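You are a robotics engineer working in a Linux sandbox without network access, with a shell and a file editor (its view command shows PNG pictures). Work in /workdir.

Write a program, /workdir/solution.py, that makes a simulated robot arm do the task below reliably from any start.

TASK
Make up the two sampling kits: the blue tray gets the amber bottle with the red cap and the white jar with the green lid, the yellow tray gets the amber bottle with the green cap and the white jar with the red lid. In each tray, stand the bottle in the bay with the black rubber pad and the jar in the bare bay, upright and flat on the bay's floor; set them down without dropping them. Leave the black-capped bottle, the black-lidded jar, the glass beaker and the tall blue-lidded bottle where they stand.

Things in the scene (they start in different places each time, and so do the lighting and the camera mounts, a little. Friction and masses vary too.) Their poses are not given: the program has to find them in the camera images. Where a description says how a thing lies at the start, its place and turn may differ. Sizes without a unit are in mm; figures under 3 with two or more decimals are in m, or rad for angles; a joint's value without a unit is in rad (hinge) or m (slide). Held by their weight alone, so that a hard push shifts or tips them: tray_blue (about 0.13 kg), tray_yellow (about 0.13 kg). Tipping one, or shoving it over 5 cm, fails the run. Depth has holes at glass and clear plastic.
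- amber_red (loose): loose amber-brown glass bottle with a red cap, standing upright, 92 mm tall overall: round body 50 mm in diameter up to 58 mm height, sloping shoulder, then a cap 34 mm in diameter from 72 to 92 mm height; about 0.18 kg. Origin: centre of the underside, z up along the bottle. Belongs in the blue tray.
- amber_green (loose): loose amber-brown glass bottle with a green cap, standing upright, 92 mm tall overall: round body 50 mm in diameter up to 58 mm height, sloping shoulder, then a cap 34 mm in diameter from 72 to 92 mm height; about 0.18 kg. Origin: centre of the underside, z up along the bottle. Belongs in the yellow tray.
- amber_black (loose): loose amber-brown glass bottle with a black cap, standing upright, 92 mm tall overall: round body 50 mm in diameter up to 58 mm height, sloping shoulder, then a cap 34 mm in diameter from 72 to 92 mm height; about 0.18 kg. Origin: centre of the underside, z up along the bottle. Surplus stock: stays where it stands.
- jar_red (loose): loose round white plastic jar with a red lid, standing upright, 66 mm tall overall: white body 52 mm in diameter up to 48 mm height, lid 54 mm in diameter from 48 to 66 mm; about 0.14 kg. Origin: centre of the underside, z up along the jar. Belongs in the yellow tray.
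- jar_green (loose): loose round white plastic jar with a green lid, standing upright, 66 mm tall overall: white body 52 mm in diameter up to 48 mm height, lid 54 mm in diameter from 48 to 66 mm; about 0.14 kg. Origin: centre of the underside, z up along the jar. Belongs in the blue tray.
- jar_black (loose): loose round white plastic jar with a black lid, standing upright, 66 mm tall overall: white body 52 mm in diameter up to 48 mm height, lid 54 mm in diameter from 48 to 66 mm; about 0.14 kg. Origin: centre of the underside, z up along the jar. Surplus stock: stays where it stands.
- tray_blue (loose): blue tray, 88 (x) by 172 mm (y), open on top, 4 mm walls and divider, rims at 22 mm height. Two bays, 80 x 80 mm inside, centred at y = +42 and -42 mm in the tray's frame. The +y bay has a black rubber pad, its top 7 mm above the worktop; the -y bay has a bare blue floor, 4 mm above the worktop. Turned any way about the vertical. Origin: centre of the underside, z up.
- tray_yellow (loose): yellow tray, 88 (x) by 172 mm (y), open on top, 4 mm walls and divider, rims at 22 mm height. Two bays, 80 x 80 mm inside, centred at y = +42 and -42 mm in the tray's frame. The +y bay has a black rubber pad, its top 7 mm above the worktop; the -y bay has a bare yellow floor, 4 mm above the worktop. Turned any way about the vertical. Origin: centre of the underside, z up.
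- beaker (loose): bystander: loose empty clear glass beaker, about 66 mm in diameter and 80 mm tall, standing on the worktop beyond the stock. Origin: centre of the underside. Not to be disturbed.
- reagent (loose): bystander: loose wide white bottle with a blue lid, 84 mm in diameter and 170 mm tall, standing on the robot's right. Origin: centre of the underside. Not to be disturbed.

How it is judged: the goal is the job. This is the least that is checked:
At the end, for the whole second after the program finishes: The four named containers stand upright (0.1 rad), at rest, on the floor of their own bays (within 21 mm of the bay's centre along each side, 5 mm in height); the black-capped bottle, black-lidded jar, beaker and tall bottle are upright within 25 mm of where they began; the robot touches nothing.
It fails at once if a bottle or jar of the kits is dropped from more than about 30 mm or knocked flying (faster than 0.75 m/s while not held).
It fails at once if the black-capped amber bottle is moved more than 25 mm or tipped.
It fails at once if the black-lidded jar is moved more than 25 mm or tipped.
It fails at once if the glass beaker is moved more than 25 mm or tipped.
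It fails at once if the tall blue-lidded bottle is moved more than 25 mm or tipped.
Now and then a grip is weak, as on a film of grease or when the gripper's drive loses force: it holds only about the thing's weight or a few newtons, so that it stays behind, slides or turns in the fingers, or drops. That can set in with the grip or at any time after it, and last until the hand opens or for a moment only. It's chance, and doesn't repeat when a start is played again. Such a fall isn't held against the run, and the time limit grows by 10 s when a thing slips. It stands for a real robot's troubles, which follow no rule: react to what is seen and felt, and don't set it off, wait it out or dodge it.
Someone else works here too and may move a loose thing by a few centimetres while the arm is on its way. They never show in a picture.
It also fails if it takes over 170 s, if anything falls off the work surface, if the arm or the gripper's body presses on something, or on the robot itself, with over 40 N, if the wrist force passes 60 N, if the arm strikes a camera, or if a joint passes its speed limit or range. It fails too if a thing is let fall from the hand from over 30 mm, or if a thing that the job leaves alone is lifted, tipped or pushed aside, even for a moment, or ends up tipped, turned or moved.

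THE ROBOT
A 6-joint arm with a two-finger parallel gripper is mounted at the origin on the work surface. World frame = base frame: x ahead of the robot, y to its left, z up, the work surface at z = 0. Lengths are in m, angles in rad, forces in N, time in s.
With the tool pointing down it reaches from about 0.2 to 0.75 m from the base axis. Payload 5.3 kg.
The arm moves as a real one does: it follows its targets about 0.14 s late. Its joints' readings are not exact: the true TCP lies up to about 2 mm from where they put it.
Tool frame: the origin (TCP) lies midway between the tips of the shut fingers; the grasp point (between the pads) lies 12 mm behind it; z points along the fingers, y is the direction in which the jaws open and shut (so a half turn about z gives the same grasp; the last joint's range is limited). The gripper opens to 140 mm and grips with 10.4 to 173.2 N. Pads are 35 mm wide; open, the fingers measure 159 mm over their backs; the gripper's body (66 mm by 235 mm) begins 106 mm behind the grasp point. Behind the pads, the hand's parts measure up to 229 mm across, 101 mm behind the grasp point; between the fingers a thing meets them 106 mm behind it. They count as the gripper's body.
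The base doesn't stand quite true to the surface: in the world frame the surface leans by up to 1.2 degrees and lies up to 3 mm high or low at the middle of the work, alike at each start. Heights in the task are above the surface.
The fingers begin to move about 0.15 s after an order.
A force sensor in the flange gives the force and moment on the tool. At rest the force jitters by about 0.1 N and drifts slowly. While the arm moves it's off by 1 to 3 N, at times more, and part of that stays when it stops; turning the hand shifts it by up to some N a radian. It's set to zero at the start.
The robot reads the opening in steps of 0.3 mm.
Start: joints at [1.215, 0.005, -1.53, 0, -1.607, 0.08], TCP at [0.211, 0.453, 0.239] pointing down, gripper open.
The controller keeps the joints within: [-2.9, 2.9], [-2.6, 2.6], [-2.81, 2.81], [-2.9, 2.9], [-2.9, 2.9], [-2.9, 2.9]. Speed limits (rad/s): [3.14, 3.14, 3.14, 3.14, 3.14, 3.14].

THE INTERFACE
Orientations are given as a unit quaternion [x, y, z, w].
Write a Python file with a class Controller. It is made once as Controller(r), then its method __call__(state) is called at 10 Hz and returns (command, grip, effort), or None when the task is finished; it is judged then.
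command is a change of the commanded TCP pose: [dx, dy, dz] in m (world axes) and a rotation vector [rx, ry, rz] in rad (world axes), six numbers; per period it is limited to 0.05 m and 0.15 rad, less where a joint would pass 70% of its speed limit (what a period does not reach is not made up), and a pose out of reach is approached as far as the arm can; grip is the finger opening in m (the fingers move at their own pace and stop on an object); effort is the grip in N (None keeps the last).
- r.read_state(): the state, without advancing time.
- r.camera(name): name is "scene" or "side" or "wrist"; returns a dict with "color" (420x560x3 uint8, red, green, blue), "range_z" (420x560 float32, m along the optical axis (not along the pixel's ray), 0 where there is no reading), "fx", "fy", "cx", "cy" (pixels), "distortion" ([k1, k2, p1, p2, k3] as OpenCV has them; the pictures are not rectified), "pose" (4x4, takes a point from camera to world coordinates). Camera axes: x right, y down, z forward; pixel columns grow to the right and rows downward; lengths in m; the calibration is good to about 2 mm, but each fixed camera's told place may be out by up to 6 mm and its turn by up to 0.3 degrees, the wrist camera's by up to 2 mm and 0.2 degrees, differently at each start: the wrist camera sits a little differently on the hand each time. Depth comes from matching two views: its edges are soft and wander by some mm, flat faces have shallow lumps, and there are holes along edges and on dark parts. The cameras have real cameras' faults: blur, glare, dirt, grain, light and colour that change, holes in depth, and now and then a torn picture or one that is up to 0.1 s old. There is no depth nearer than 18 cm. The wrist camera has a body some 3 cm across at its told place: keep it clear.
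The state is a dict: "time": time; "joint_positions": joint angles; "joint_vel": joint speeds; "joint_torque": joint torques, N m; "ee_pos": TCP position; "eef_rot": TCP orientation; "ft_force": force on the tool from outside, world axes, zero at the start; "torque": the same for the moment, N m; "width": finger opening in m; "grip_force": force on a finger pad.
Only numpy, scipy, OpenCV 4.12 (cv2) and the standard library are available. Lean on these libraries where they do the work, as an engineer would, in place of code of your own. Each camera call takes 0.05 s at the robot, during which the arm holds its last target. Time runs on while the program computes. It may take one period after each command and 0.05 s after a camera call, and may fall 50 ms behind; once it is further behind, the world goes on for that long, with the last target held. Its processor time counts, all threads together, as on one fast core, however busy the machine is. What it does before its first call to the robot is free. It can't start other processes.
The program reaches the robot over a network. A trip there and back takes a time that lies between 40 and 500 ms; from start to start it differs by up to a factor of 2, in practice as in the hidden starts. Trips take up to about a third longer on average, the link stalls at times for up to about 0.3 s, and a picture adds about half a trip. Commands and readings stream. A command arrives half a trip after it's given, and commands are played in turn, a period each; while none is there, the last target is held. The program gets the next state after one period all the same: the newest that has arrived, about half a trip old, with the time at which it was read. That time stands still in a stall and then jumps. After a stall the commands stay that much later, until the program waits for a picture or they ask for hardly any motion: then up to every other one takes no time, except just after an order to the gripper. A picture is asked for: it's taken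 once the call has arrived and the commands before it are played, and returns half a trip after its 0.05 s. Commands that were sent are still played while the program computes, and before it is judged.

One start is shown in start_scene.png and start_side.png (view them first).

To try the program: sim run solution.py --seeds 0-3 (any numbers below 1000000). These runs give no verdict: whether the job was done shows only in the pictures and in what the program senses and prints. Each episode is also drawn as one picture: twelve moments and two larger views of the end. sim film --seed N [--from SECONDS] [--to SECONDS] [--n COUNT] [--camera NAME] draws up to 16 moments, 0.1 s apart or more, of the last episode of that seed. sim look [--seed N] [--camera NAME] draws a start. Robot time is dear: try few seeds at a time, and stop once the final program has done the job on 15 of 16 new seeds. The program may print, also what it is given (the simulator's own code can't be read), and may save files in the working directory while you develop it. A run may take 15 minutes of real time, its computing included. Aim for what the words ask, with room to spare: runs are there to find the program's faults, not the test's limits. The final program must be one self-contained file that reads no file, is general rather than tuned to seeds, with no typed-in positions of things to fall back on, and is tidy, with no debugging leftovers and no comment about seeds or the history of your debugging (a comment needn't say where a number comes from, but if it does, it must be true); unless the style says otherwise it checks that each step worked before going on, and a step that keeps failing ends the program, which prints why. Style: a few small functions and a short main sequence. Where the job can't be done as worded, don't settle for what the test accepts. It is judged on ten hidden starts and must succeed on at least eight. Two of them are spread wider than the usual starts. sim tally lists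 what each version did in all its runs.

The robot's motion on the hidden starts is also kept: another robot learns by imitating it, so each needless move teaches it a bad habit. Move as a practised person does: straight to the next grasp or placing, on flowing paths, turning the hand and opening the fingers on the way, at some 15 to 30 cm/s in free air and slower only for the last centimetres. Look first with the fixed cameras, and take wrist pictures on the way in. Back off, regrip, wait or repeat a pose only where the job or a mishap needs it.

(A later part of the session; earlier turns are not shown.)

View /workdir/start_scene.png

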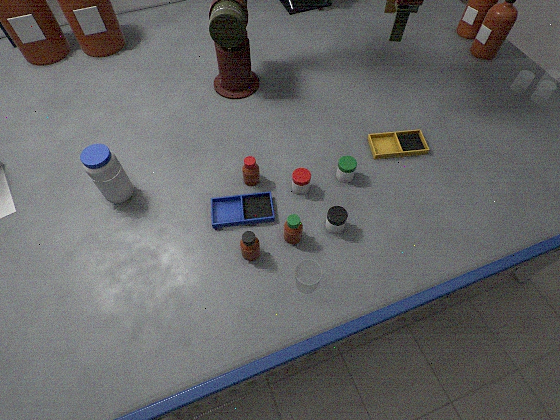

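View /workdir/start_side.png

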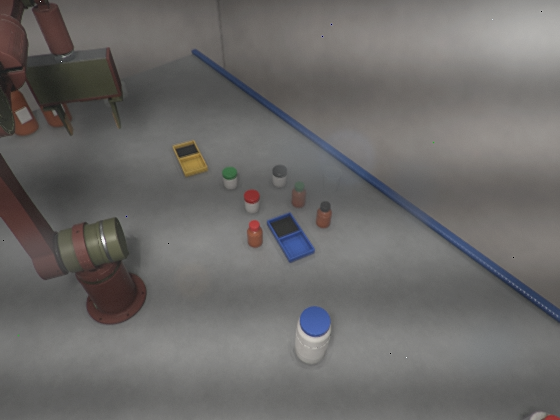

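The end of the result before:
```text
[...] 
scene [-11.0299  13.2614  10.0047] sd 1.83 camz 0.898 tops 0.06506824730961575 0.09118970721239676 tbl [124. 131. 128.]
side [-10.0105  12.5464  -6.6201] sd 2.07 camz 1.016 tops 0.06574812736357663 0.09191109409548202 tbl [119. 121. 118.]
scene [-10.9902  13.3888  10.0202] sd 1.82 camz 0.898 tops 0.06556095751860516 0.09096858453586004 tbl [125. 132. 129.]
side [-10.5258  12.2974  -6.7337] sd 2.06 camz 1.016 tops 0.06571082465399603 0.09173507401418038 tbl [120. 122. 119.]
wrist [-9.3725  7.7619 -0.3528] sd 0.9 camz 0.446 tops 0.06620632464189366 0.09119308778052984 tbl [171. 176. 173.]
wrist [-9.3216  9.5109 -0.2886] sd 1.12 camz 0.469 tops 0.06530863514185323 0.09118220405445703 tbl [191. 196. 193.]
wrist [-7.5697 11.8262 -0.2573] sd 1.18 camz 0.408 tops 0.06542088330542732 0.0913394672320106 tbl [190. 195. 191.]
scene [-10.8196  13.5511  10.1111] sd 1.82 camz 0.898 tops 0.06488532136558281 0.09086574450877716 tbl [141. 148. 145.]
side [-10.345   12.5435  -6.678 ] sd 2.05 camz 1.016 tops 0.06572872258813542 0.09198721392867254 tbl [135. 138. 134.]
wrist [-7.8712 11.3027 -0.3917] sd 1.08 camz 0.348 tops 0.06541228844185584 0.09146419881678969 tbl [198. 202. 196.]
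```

```bash
cd /workdir; cat > solution.py <<'E'
"""Make up two sampling kits: stand a bottle and a jar in the bays of each tray.

The fixed cameras give the layout; a wrist picture on the way in corrects each grasp and
each placing. Positions are (x, y, height above the worktop) in metres.
"""
from dataclasses import dataclass
from itertools import permutations

import cv2
import numpy as np
from scipy.optimize import least_squares
from scipy.spatial.transform import Rotation, Slerp

cv2.setNumThreads(1)

# ---------------------------------------------------------------- the job

SHAPES = {  # stacked cylinders, bottom to top: (radius, height of the upper face)
    "bottle": ((0.025, 0.066), (0.017, 0.092)),
    "jar": ((0.027, 0.066),),
    "beaker": ((0.040, 0.080),),  # 7 mm over size: glass is located only roughly
    "reagent": ((0.042, 0.170),),
}
KITS = {("bottle", "red"): "blue", ("jar", "green"): "blue",
        ("bottle", "green"): "yellow", ("jar", "red"): "yellow"}
BAYS = {"bottle": (0.042, 0.007), "jar": (-0.042, 0.004)}  # y in the tray, floor height
TRAY_HUES = {"blue": (200, 250), "yellow": (38, 72)}  # degrees
TRAY_WALLS = np.array([0.042, 0.084])  # half size between the walls' centre lines
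RIM = 0.022
GRIPS = {  # best first: (fingertip height on the container, diameter there, finger gap)
    "bottle": ((0.032, 0.050, 0.011), (0.074, 0.034, 0.011)),
    "jar": ((0.032, 0.054, 0.011), (0.032, 0.054, 0.006)),
}

WORK_CENTRE, WORK_HALF = np.array([0.44, 0.0]), np.array([0.32, 0.62])  # area searched
PERIOD = 0.1
FAST, NEAR, SLOW, TURN_RATE = 0.27, 0.15, 0.04, 1.0  # m/s, rad/s
EFFORT = 18.0
LOOK_ABOVE = 0.05  # the hand, or its load, is this far above the goal for a wrist picture
HEADROOM = 0.03  # over things passed on the way
TRIES = 4


class Mishap(Exception):
    """A step went wrong, and may be tried again."""


class Failure(Exception):
    """The job cannot go on."""


@dataclass(eq=False)
class Thing:
    kind: str
    colour: str
    xy: np.ndarray
    floor: float = 0.0  # height of what it stands on

    @property
    def top(self):
        return self.floor + SHAPES[self.kind][-1][1]

    def cylinders(self):
        return [(*self.xy, radius, self.floor + top) for radius, top in SHAPES[self.kind]]

    def __str__(self):
        return f"{self.colour} {self.kind}"


@dataclass(eq=False)
class Tray:
    colour: str
    pose: np.ndarray  # x, y, yaw

    def bay(self, kind):
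        """Centre of the floor of the bay for this kind of container."""
        offset, floor = BAYS[kind]
        return np.append(self.pose[:2] + turned([0.0, offset], self.pose[2]), floor)

    def cylinders(self):
        """The walls, as a row of posts."""
        posts = np.mgrid[-3:4, -6:7].reshape(2, -1).T * TRAY_WALLS / (3, 6)
        posts = posts[wall_distance(posts, np.zeros(3)) < 1e-6]
        return [(*xy, 0.003, RIM) for xy in self.pose[:2] + turned(posts, self.pose[2])]


def turned(xy, angle):
    c, s = np.cos(angle), np.sin(angle)
    x, y = np.moveaxis(np.asarray(xy), -1, 0)
    return np.stack([c * x - s * y, s * x + c * y], -1)


def distance(a, b):
    return float(np.linalg.norm(np.subtract(a[:2], b[:2])))


# ---------------------------------------------------------------- seeing

@dataclass
class Grid:
    """A top-down raster: columns run along x, rows along y."""
    centre: np.ndarray
    half: np.ndarray
    cell: float

    @property
    def size(self):
        return tuple(int(n) for n in np.broadcast_to(2 * self.half / self.cell + 1, 2))

    def peak(self, score):
        _, best, _, at = cv2.minMaxLoc(score)
        return self.centre - self.half + self.cell * np.array(at), best

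    def erase(self, score, xy, radius):
        at = np.round((xy - self.centre + self.half) / self.cell).astype(int)
        cv2.circle(score, tuple(at.tolist()), round(radius / self.cell), -1.0, -1)

    def disc_and_ring(self, radius, ring):
        """Averaging kernels for a disc and for the ring around it."""
        n = int((radius + ring) / self.cell)
        r = self.cell * np.hypot(*np.mgrid[-n:n + 1, -n:n + 1])
        masks = r <= radius, (r > radius) & (r <= radius + ring)
        return [np.float32(mask / mask.sum()) for mask in masks]


WORK_GRID = Grid(WORK_CENTRE, WORK_HALF, 0.003)


def fit_plane(points):
    """Robust (a, b, c) of the worktop z = a x + b y + c."""
    design = np.c_[points[:, :2], np.ones(len(points))]
    plane = np.array([0.0, 0.0, np.median(points[:, 2])])
    for band in (0.012, 0.006, 0.004, 0.003):
        near = abs(design @ plane - points[:, 2]) < band
        plane = np.linalg.lstsq(design[near], points[near, 2], rcond=None)[0]
    return plane


class View:
    """One rectified picture, with each pixel's colour, place and height above the worktop."""

    def __init__(self, picture):
        fx, fy, cx, cy = (picture[key] for key in ("fx", "fy", "cx", "cy"))
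        matrix = np.array([[fx, 0, cx], [0, fy, cy], [0, 0, 1]])
        rows, cols = picture["range_z"].shape
        maps = cv2.initUndistortRectifyMap(matrix, np.array(picture["distortion"]), None,
                                           matrix, (cols, rows), cv2.CV_32FC1)
        depth = cv2.remap(picture["range_z"], *maps, cv2.INTER_NEAREST)
        colour = cv2.remap(picture["color"], *maps, cv2.INTER_LINEAR)
        pose = np.array(picture["pose"])
        self.projection = matrix @ np.linalg.inv(pose)[:3]
        points = cv2.transform(np.dstack([
            depth * np.float32((np.arange(cols) - cx) / fx),
            depth * np.float32((np.arange(rows) - cy) / fy)[:, None], depth]), pose[:3])
        self.hole = depth == 0
        self.xy = points[..., :2]
        offset = abs(self.xy - np.float32(WORK_CENTRE))
        self.in_area = ~self.hole & (offset[..., 0] < WORK_HALF[0]) & (offset[..., 1] < WORK_HALF[1])
        low = (self.in_area & (abs(points[..., 2]) < 0.035))[::5, ::5]
        if low.sum() < 200:
            raise Mishap("the picture shows too little of the worktop")
        self.plane = fit_plane(points[::5, ::5][low].astype(float))
        a, b, c = np.float32(self.plane)
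        self.height = points[..., 2] - (a * points[..., 0] + b * points[..., 1] + c)
        self.height[self.hole] = np.nan
        grey = np.median(colour[::5, ::5][low], axis=0)  # the worktop sets the white balance
        self.rgb = cv2.blur(colour, (2, 2)) / np.float32(np.maximum(grey, 1))
        self.hsv = cv2.cvtColor(self.rgb, cv2.COLOR_RGB2HSV)

    def top_down(self, image, grid, height):
        """Project an image onto a level plane at this height."""
        (a, b, c), (x, y) = self.plane, grid.centre - grid.half
        to_plane = np.array([[grid.cell, 0, x], [0, grid.cell, y], [0, 0, 1]])
        to_world = np.array([[1, 0, 0], [0, 1, 0], [a, b, c + height], [0, 0, 1]])
        return cv2.warpPerspective(np.float32(image), self.projection @ to_world @ to_plane,
                                   grid.size, flags=cv2.INTER_LINEAR | cv2.WARP_INVERSE_MAP)

    def top_score(self, grid, kind, top):
        """Per cell, up to 1: a container's round top at this height, with nothing around it."""
        level = self.top_down(abs(self.height - top) < 0.007, grid, top)
        lower = self.top_down(self.height < top - 0.010, grid, top)
        disc, ring = grid.disc_and_ring(SHAPES[kind][-1][0], 0.006)
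        return (cv2.filter2D(level - lower, -1, 0.8 * disc)
                + cv2.filter2D(0.2 * lower - 0.4 * level, -1, ring))

    def redness(self, xy, kind, top):
        """Colour of a cap or lid: positive for red, negative for green, near 0 for black."""
        patch = Grid(xy, 0.6 * SHAPES[kind][-1][0], 0.002)
        red, green, _ = np.median(self.top_down(self.rgb, patch, top), axis=(0, 1))
        return (red - green) / (red + green + 0.3)

    def tray_points(self, colour, lowest):
        """Where the picture shows this tray colour between a height and the rims."""
        low, high = TRAY_HUES[colour]
        hue, saturation = self.hsv[..., 0], self.hsv[..., 1]
        return self.xy[self.in_area & (hue > low) & (hue < high) & (saturation > 0.25)
                       & (self.height > lowest) & (self.height < RIM + 0.008)].astype(float)


def find_tops(views, kind, count, others):
    """The best places for upright containers of one kind, away from those already found."""
    score = sum(view.top_score(WORK_GRID, kind, SHAPES[kind][-1][1]) for view in views) / len(views)
    places = []
    for _ in range(count):
        for xy in [thing.xy for thing in others] + places:
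            WORK_GRID.erase(score, xy, 0.045)
        xy, best = WORK_GRID.peak(score)
        if best < 0.12:
            raise Mishap(f"found only {len(places)} of {count} of kind '{kind}'")
        places.append(xy)
    return places


def find_stock(views, kind, others):
    """The three containers of one kind, told apart by colour."""
    top = SHAPES[kind][-1][1]
    places = sorted(find_tops(views, kind, 3, others),
                    key=lambda xy: sum(view.redness(xy, kind, top) for view in views))
    return [Thing(kind, colour, xy) for colour, xy in zip(("green", "black", "red"), places)]


def find_beaker(views):
    """Glass leaves a hole in the depth: find where a beaker best explains the holes."""
    disc, _ = WORK_GRID.disc_and_ring(0.033, 0.006)
    holes = sum(view.top_down(view.hole, WORK_GRID, height)
                for view in views for height in (0.005, 0.04, 0.075)) / (3 * len(views))
    xy, best = WORK_GRID.peak(cv2.filter2D(holes, -1, disc))
    if best < 0.4:
        raise Mishap("the beaker was not found")
    return Thing("beaker", "glass", xy)


def wall_distance(points, pose):
    """Distance from points to the nearest wall or divider of a tray at a pose (or poses)."""
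    local = abs(turned(points - pose[..., None, :2], -pose[..., None, 2]))
    beyond = local - TRAY_WALLS
    to_side = np.hypot(beyond[..., 0], np.maximum(beyond[..., 1], 0))
    to_end = np.hypot(np.minimum(abs(beyond[..., 1]), local[..., 1]), np.maximum(beyond[..., 0], 0))
    return np.minimum(to_side, to_end)


def fit_tray(points, guess, turn):
    """The tray pose near a guess that fits these wall points; None if there is none."""
    points = points[np.linalg.norm(points - guess[:2], axis=1) < 0.15]
    if len(points) < 60:
        return None
    points = points[np.linspace(0, len(points) - 1, 240).astype(int)]
    steps = np.mgrid[-0.048:0.049:0.008, -0.048:0.049:0.008, -turn:turn + 0.01:0.1].reshape(3, -1).T
    misfit = np.minimum(wall_distance(np.float32(points[::4]), np.float32(guess + steps)), 0.012)
    start = guess + steps[np.argmin(misfit.mean(1) + 0.01 * np.linalg.norm(steps[:, :2], axis=1))]
    pose = least_squares(lambda p: np.r_[wall_distance(points, p), (p - guess) * (0.3, 0.3, 0.01)],
                         start, loss="soft_l1", f_scale=0.003, x_scale=(1, 1, 15), max_nfev=15).x
    return pose if np.mean(wall_distance(points, pose) < 0.008) > 0.7 else None


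def find_tray(views, colour):
    """A tray's pose; of its two bays, the one with less of the tray's colour has the pad."""
    clouds = [view.tray_points(colour, 0.010) for view in views]
    points = np.vstack(clouds)
    if len(points) < 60:
        raise Mishap(f"the {colour} tray was not found")
    points = points[np.linalg.norm(points - np.median(points, axis=0), axis=1) < 0.13]
    centre, (along, across), angle = cv2.minAreaRect(np.float32(points * 1000))
    guess = np.array([*np.divide(centre, 1000), np.radians(angle + 90 * (along > across))])
    poses = [pose for cloud in clouds if (pose := fit_tray(cloud, guess, 0.2)) is not None]
    if not poses:
        raise Mishap(f"the {colour} tray's walls were not made out")
    tray = Tray(colour, np.mean(poses, axis=0))

    def tint(kind):
        patch = Grid(tray.bay(kind)[:2], 0.018, 0.003)
        red, green, blue = np.mean([view.top_down(view.rgb, patch, 0.006) for view in views], (0, 1, 2))
        return (blue - red if colour == "blue" else red - blue) + 0.3 * green

    if tint("bottle") > tint("jar"):
        tray.pose[2] += np.pi
    return tray


class World:
    """What is known of the worktop and the things on it."""

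    def __init__(self, views):
        self.plane = np.mean([view.plane for view in views], axis=0)
        self.things = [Thing("reagent", "blue", *find_tops(views, "reagent", 1, []))]
        self.things += find_stock(views, "bottle", self.things)
        self.things += find_stock(views, "jar", self.things)
        self.things.append(find_beaker(views))
        self.trays = {colour: find_tray(views, colour) for colour in TRAY_HUES}

    def tray_for(self, thing):
        return self.trays[KITS[thing.kind, thing.colour]]

    def bay_for(self, thing):
        return self.tray_for(thing).bay(thing.kind)

    def obstacles(self, *left_out):
        """Everything else, as rows of standing cylinders: x, y, radius, top."""
        return np.array([cylinder for thing in [*self.things, *self.trays.values()]
                         if thing not in left_out for cylinder in thing.cylinders()])

    def spot(self, view, thing, reach=0.055):
        """Correct a container's place if the picture shows it upright nearby; say if it did."""
        grid = Grid(thing.xy, reach + 0.035, 0.0015)
        score = view.top_score(grid, thing.kind, thing.top)
        for _ in range(3):
            xy, best = grid.peak(score)
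            if best < 0.4:
                break
            redness = view.redness(xy, thing.kind, thing.top)
            colour = "red" if redness > 0.1 else "green" if redness < -0.1 else "black"
            if colour == thing.colour and distance(xy, thing.xy) < reach:
                thing.xy = xy
                return True
            grid.erase(score, xy, 0.035)
        return False

    def spot_tray(self, view, tray):
        pose = fit_tray(view.tray_points(tray.colour, 0.012), tray.pose, 0.4)
        if pose is not None:
            tray.pose = pose
        return pose is not None
E
cat > t1.py <<'E'
import pickle,glob,time,numpy as np,cv2
from solution import *
np.set_printoptions(precision=1,suppress=True,linewidth=160)
for i,f in enumerate(sorted(glob.glob('data/p_*'))):
    log,pics=pickle.load(open(f,'rb'));print()
    t=time.process_time();vs=[View(pics[k][1]) for k in(0,1)];t1=time.process_time();w=World(vs);print('t',t1-t,time.process_time()-t1)
    ws=[View(pics[k][1]) for k in(5,6,9)]
    for th in w.things:
        s=f'{str(th):14}{th.xy*1000}'
        if th.kind in GRIPS:
            s+=str([round(float(v.redness(th.xy,th.kind,th.top)),2) for v in vs])
            x0=th.xy.copy()
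            for v in vs+ws:
                th.xy=x0; g=Grid(x0,.04,.0015); sc=g.peak(v.top_score(g,th.kind,th.top))[1]
                t=time.process_time();ok=w.spot(v,th);dt=time.process_time()-t; s+=f' | {sc:.2f} {(th.xy-x0)*1000 if ok else None}'
        print(s)
    for tr in w.trays.values():
        p0=tr.pose.copy();s=f'{tr.colour} {p0*1000}'
        for v in vs+ws:
            tr.pose=p0;t=time.process_time();ok=w.spot_tray(v,tr);dt2=time.process_time()-t;s+=f' | {(tr.pose-p0)*1000 if ok else None}'
        print(s)
    print(dt,dt2)
    ims=[v.top_down(v.rgb,Grid(WORK_CENTRE,WORK_HALF+[.2,.2],.003),0.01) for v in vs]
    if i==0: cv2.imwrite('pics/td.png',np.clip(np.hstack(ims)[...,::-1]*120,0,255))
E
python3 t1.py
```

View /workdir/pics/td.png

```text

t 0.044041423999999885 0.06466065799999998
blue reagent  [ 336. -482.]
green bottle  [546.  40.][-0.26, -0.17] | 0.67 [ 0.  -1.5] | 0.46 [-3.   1.5] | 0.87 [-1.5 -3. ] | 0.81 [-3.  -4.5] | 0.81 [-3.  -4.5]
black bottle  [411.  88.][0.0, 0.01] | 0.60 [-1.5  1.5] | 0.48 [-0. -3.] | 0.72 [-3.  -1.5] | 0.05 None | 0.80 [-4.5 -3. ]
red bottle    [ 588. -128.][0.38, 0.3] | 0.75 [1.5 3. ] | 0.60 [ 0. -3.] | 0.00 None | 0.87 [-3. -3.] | 0.57 [-3.  -1.5]
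green jar     [666. 169.][-0.24, -0.18] | 0.76 [-1.5  1.5] | 0.67 [ 0.  -4.5] | 0.02 None | 0.02 None | 0.00 None
black jar     [600. -47.][-0.0, 0.01] | 0.74 [0.  1.5] | 0.62 [-1.5 -1.5] | 0.32 None | 0.72 [-3.  0.] | 0.50 [-3.  0.]
red jar       [471. -53.][0.42, 0.2] | 0.72 [1.5 3. ] | 0.65 [-1.5 -4.5] | 0.87 [-1.5 -1.5] | 0.88 [-3. -3.] | 0.89 [-1.5 -3. ]
glass beaker  [759.   7.]
blue [ 523.9 -276.9 1224.2] | [-4.1 -0.3 -0.3] | [ 4.6 -0.  -4.3] | None | [-3.  -5.8 -6.6] | None
yellow [ 423.8  277.4 2417.4] | [-4.6  1.6 -5.3] | [ 3.6 -1.7  6.7] | [-3.4 -8.   2.9] | [-5.3 -7.8  7.1] | [-4.8 -8.   5.4]
0.002297981999999976 0.005394043999999987

[ WARN:0@0.669] global loadsave.cpp:1063 imwrite_ Unsupported depth image for selected encoder is fallbacked to CV_8U.
Traceback (most recent call last):
  File "/workdir/t1.py", line 6, in <module>
    t=time.process_time();vs=[View(pics[k][1]) for k in(0,1)];t1=time.process_time();w=World(vs);print('t',t1-t,time.process_time()-t1)
                                                                                       ~~~~~^^^^
  File "/workdir/solution.py", line 288, in __init__
    self.things.append(find_beaker(views))
                       ~~~~~~~~~~~^^^^^^^
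  File "/workdir/solution.py", line 229, in find_beaker
    raise Mishap("the beaker was not found")
solution.Mishap: the beaker was not found
```

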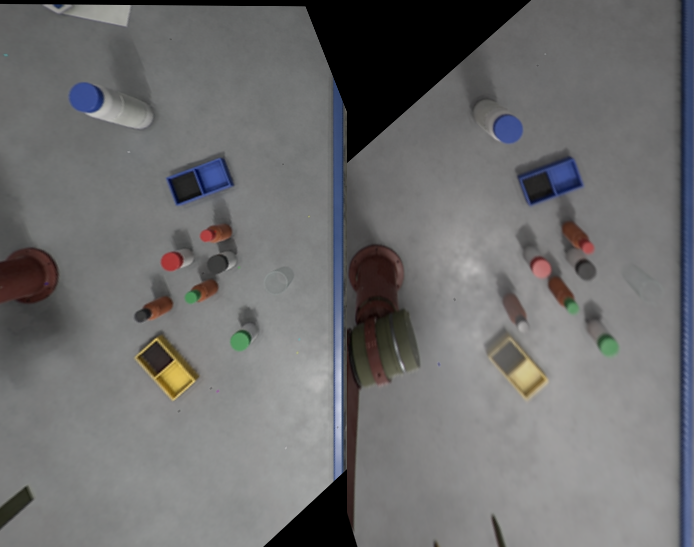

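```bash
cd /workdir; sed -i 's/np.array(\[0.44, 0.0\]), np.array(\[0.32, 0.62\])/np.array([0.51, 0.0]), np.array([0.38, 0.65])/' solution.py; python3 t1.py 2>&1 | cut -c1-170
```

```text
[ WARN:0@0.639] global loadsave.cpp:1063 imwrite_ Unsupported depth image for selected encoder is fallbacked to CV_8U.

t 0.046100154999999976 0.0973463550000001
blue reagent  [ 337. -482.]
green bottle  [547.  40.][-0.26, -0.18] | 0.67 [-1.5 -1.5] | 0.46 [-3.   1.5] | 0.88 [-3. -3.] | 0.82 [-4.5 -4.5] | 0.82 [-4.5 -4.5]
black bottle  [409.  88.][0.0, 0.01] | 0.60 [0.  1.5] | 0.49 [ 0. -3.] | 0.72 [-1.5 -1.5] | 0.06 None | 0.79 [-1.5 -3. ]
red bottle    [ 589. -128.][0.38, 0.3] | 0.75 [0. 3.] | 0.62 [-1.5 -3. ] | 0.00 None | 0.87 [-3. -3.] | 0.57 [-4.5 -1.5]
green jar     [664. 169.][-0.24, -0.18] | 0.76 [1.5 1.5] | 0.70 [ 1.5 -4.5] | 0.02 None | 0.03 None | 0.00 None
black jar     [598. -47.][-0.0, 0.01] | 0.74 [3.  1.5] | 0.65 [ 0.  -1.5] | 0.31 None | 0.72 [-1.5  0. ] | 0.50 [-1.5  0. ]
red jar       [472. -53.][0.41, 0.2] | 0.72 [-0.  3.] | 0.65 [-1.5 -4.5] | 0.86 [-1.5 -1.5] | 0.87 [-3. -3.] | 0.90 [-3. -3.]
glass beaker  [772.   7.]
blue [ 524.2 -277.  1225.2] | [-4.7  0.1  3.2] | [ 4.4  0.2 -5.4] | None | [-3.3 -5.6 -7.6] | None
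yellow [ 423.4  277.4 2413.3] | [-4.3  1.4  1.2] | [ 4.1 -1.9 15.6] | [-2.9 -8.   6.9] | [-4.9 -7.7 11.1] | [-4.4 -8.   9.5]
0.002341391999999942 0.005547893999999998

t 0.021718946999999877 0.09384373200000007
blue reagent  [ 394. -467.]
green bottle  [ 583. -113.][-0.26, -0.09] | 0.71 [3. 3.] | 0.53 None | 0.00 None | 0.87 [-1.5  3. ] | 0.70 [-1.5  3. ]
black bottle  [688.  58.][0.01, 0.0] | 0.53 [-1.5 -1.5] | 0.39 None | 0.09 None | 0.00 None | 0.00 None
red bottle    [511. -41.][0.41, 0.08] | 0.56 [0.  1.5] | 0.55 None | 0.86 [-3.   7.5] | 0.76 [-15.   25.5] | 0.79 [-15.   25.5]
green jar     [523. 157.][-0.3, -0.13] | 0.81 [1.5 0. ] | 0.65 [ 3. -3.] | 0.87 [-3.   4.5] | 0.86 [-3.  0.] | 0.87 [-3.  -1.5]
black jar     [586.  -2.][0.01, 0.0] | 0.75 [0.  1.5] | 0.69 [-1.5  0. ] | 0.90 [-4.5  7.5] | 0.84 [-4.5  6. ] | 0.77 [-4.5  4.5]
red jar       [445.  94.][0.43, 0.19] | 0.71 [-0.  -1.5] | 0.60 [-0.  0.] | 0.87 [-4.5  3. ] | 0.75 [-3.  0.] | 0.87 [-3.  0.]
glass beaker  [802. 100.]
blue [ 520.   272.5 1710.2] | [-2.8 -0.8 19.5] | [  3.1   0.3 -25.4] | [-3.1 -2.2 16.6] | [-4.1 -4.1 12.9] | [-3.1 -4.1  5.4]
yellow [ 413.9 -155.3 3725.6] | [-2.9 -0.3 16.6] | [ 2.4 -0.1 -4.9] | [1.  0.6 2.5] | [ 0.1 -0.1 -8.7] | [ 0.8 -0.6 -3.2]
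0.0024460709999998276 0.005561594999999864

t 0.016544651999999882 0.09781255600000005
blue reagent  [ 421. -488.]
green bottle  [565. -23.][-0.12, -0.22] | 0.59 [6. 3.] | 0.52 [ -7.5 -10.5] | 0.87 [-4.5  7.5] | 0.85 [-4.5  6. ] | 0.89 [-4.5  6. ]
black bottle  [658.  43.][-0.01, 0.0] | 0.61 [4.5 3. ] | 0.32 None | 0.61 [-3.   7.5] | 0.00 None | 0.00 None
red bottle    [ 628. -179.][0.31, 0.26] | 0.66 [ 1.5 -0. ] | 0.50 [-12.  -10.5] | 0.00 None | 0.03 None | 0.00 None
green jar     [607. 127.][-0.13, -0.27] | 0.77 [4.5 3. ] | 0.63 [-6. -6.] | 0.87 [-3.   7.5] | 0.78 [-4.5  6. ] | 0.59 [-4.5  6. ]
black jar     [ 595. -107.][0.0, -0.0] | 0.74 [1.5 1.5] | 0.71 [-7.5 -9. ] | 0.01 None | 0.78 [-4.5  7.5] | 0.59 [-6.   7.5]
red jar       [ 529. -155.][0.28, 0.4] | 0.79 [1.5 3. ] | 0.66 [-7.5 -7.5] | 0.02 None | 0.89 [-4.5  4.5] | 0.87 [-4.5  6. ]
glass beaker  [745.  19.]
blue [ 476.4  211.7 4877.3] | [1.3 3.3 5.8] | [ -1.6  -4.1 -12.4] | [-2.5  1.4 17.4] | [-3.1  1.2 11.1] | [-2.6  0.9 13.7]
yellow [ 418.9 -254.1 3866.9] | [0.8 2.9 7.3] | [-1.  -2.5 -9. ] | [-33.9  40.2  34.3] | [0.7 2.7 5.9] | [1.2 2.7 9.8]
0.002420072000000051 0.0049635040000000075

t 0.016672573000000135 0.09588283399999997
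blue reagent  [ 337. -497.]
green bottle  [532.  40.][-0.17, -0.23] | 0.65 [ 6.  -1.5] | 0.36 None | 0.83 [-1.5  6. ] | 0.83 [-3.  3.] | 0.83 [-1.5  3. ]
black bottle  [601. -35.][0.01, 0.01] | 0.62 [3. 0.] | 0.40 [-9.   4.5] | 0.11 None | 0.69 [-1.5  6. ] | 0.33 None
red bottle    [ 631. -140.][0.36, 0.41] | 0.70 [3. 3.] | 0.56 [-4.5  0. ] | 0.00 None | 0.04 None | 0.00 None
green jar     [676.  52.][-0.13, -0.25] | 0.65 [ 1.5 -1.5] | 0.58 [-3.  -1.5] | 0.50 [-4.5  6. ] | 0.00 None | 0.00 None
black jar     [766.  34.][0.02, 0.01] | 0.80 [3. 0.] | 0.62 [-6. -3.] | 0.00 None | 0.00 None | 0.00 None
red jar       [448.  40.][0.34, 0.4] | 0.75 [7.5 0. ] | 0.72 [-6.  0.] | 0.83 [-1.5  3. ] | 0.85 [-1.5  1.5] | 0.77 [-1.5  1.5]
glass beaker  [778. 157.]
blue [ 572.5  198.1 3019.8] | [ 1.2 -2.2  0.1] | [-1.8  2.3 12.5] | [-1.9 -0.2  3. ] | [-3.3 -1.4  5.3] | [-3.2 -1.5  7.8]
yellow [ 477.3 -129.8 5580. ] | [-0.7 -1.2  2.7] | [ 0.   2.3 21.9] | [ 0.9 -1.2 17.1] | [-0.4 -1.3 17.1] | [-0.2 -1.1  9.4]
0.0023578220000000094 0.004817033999999776
```

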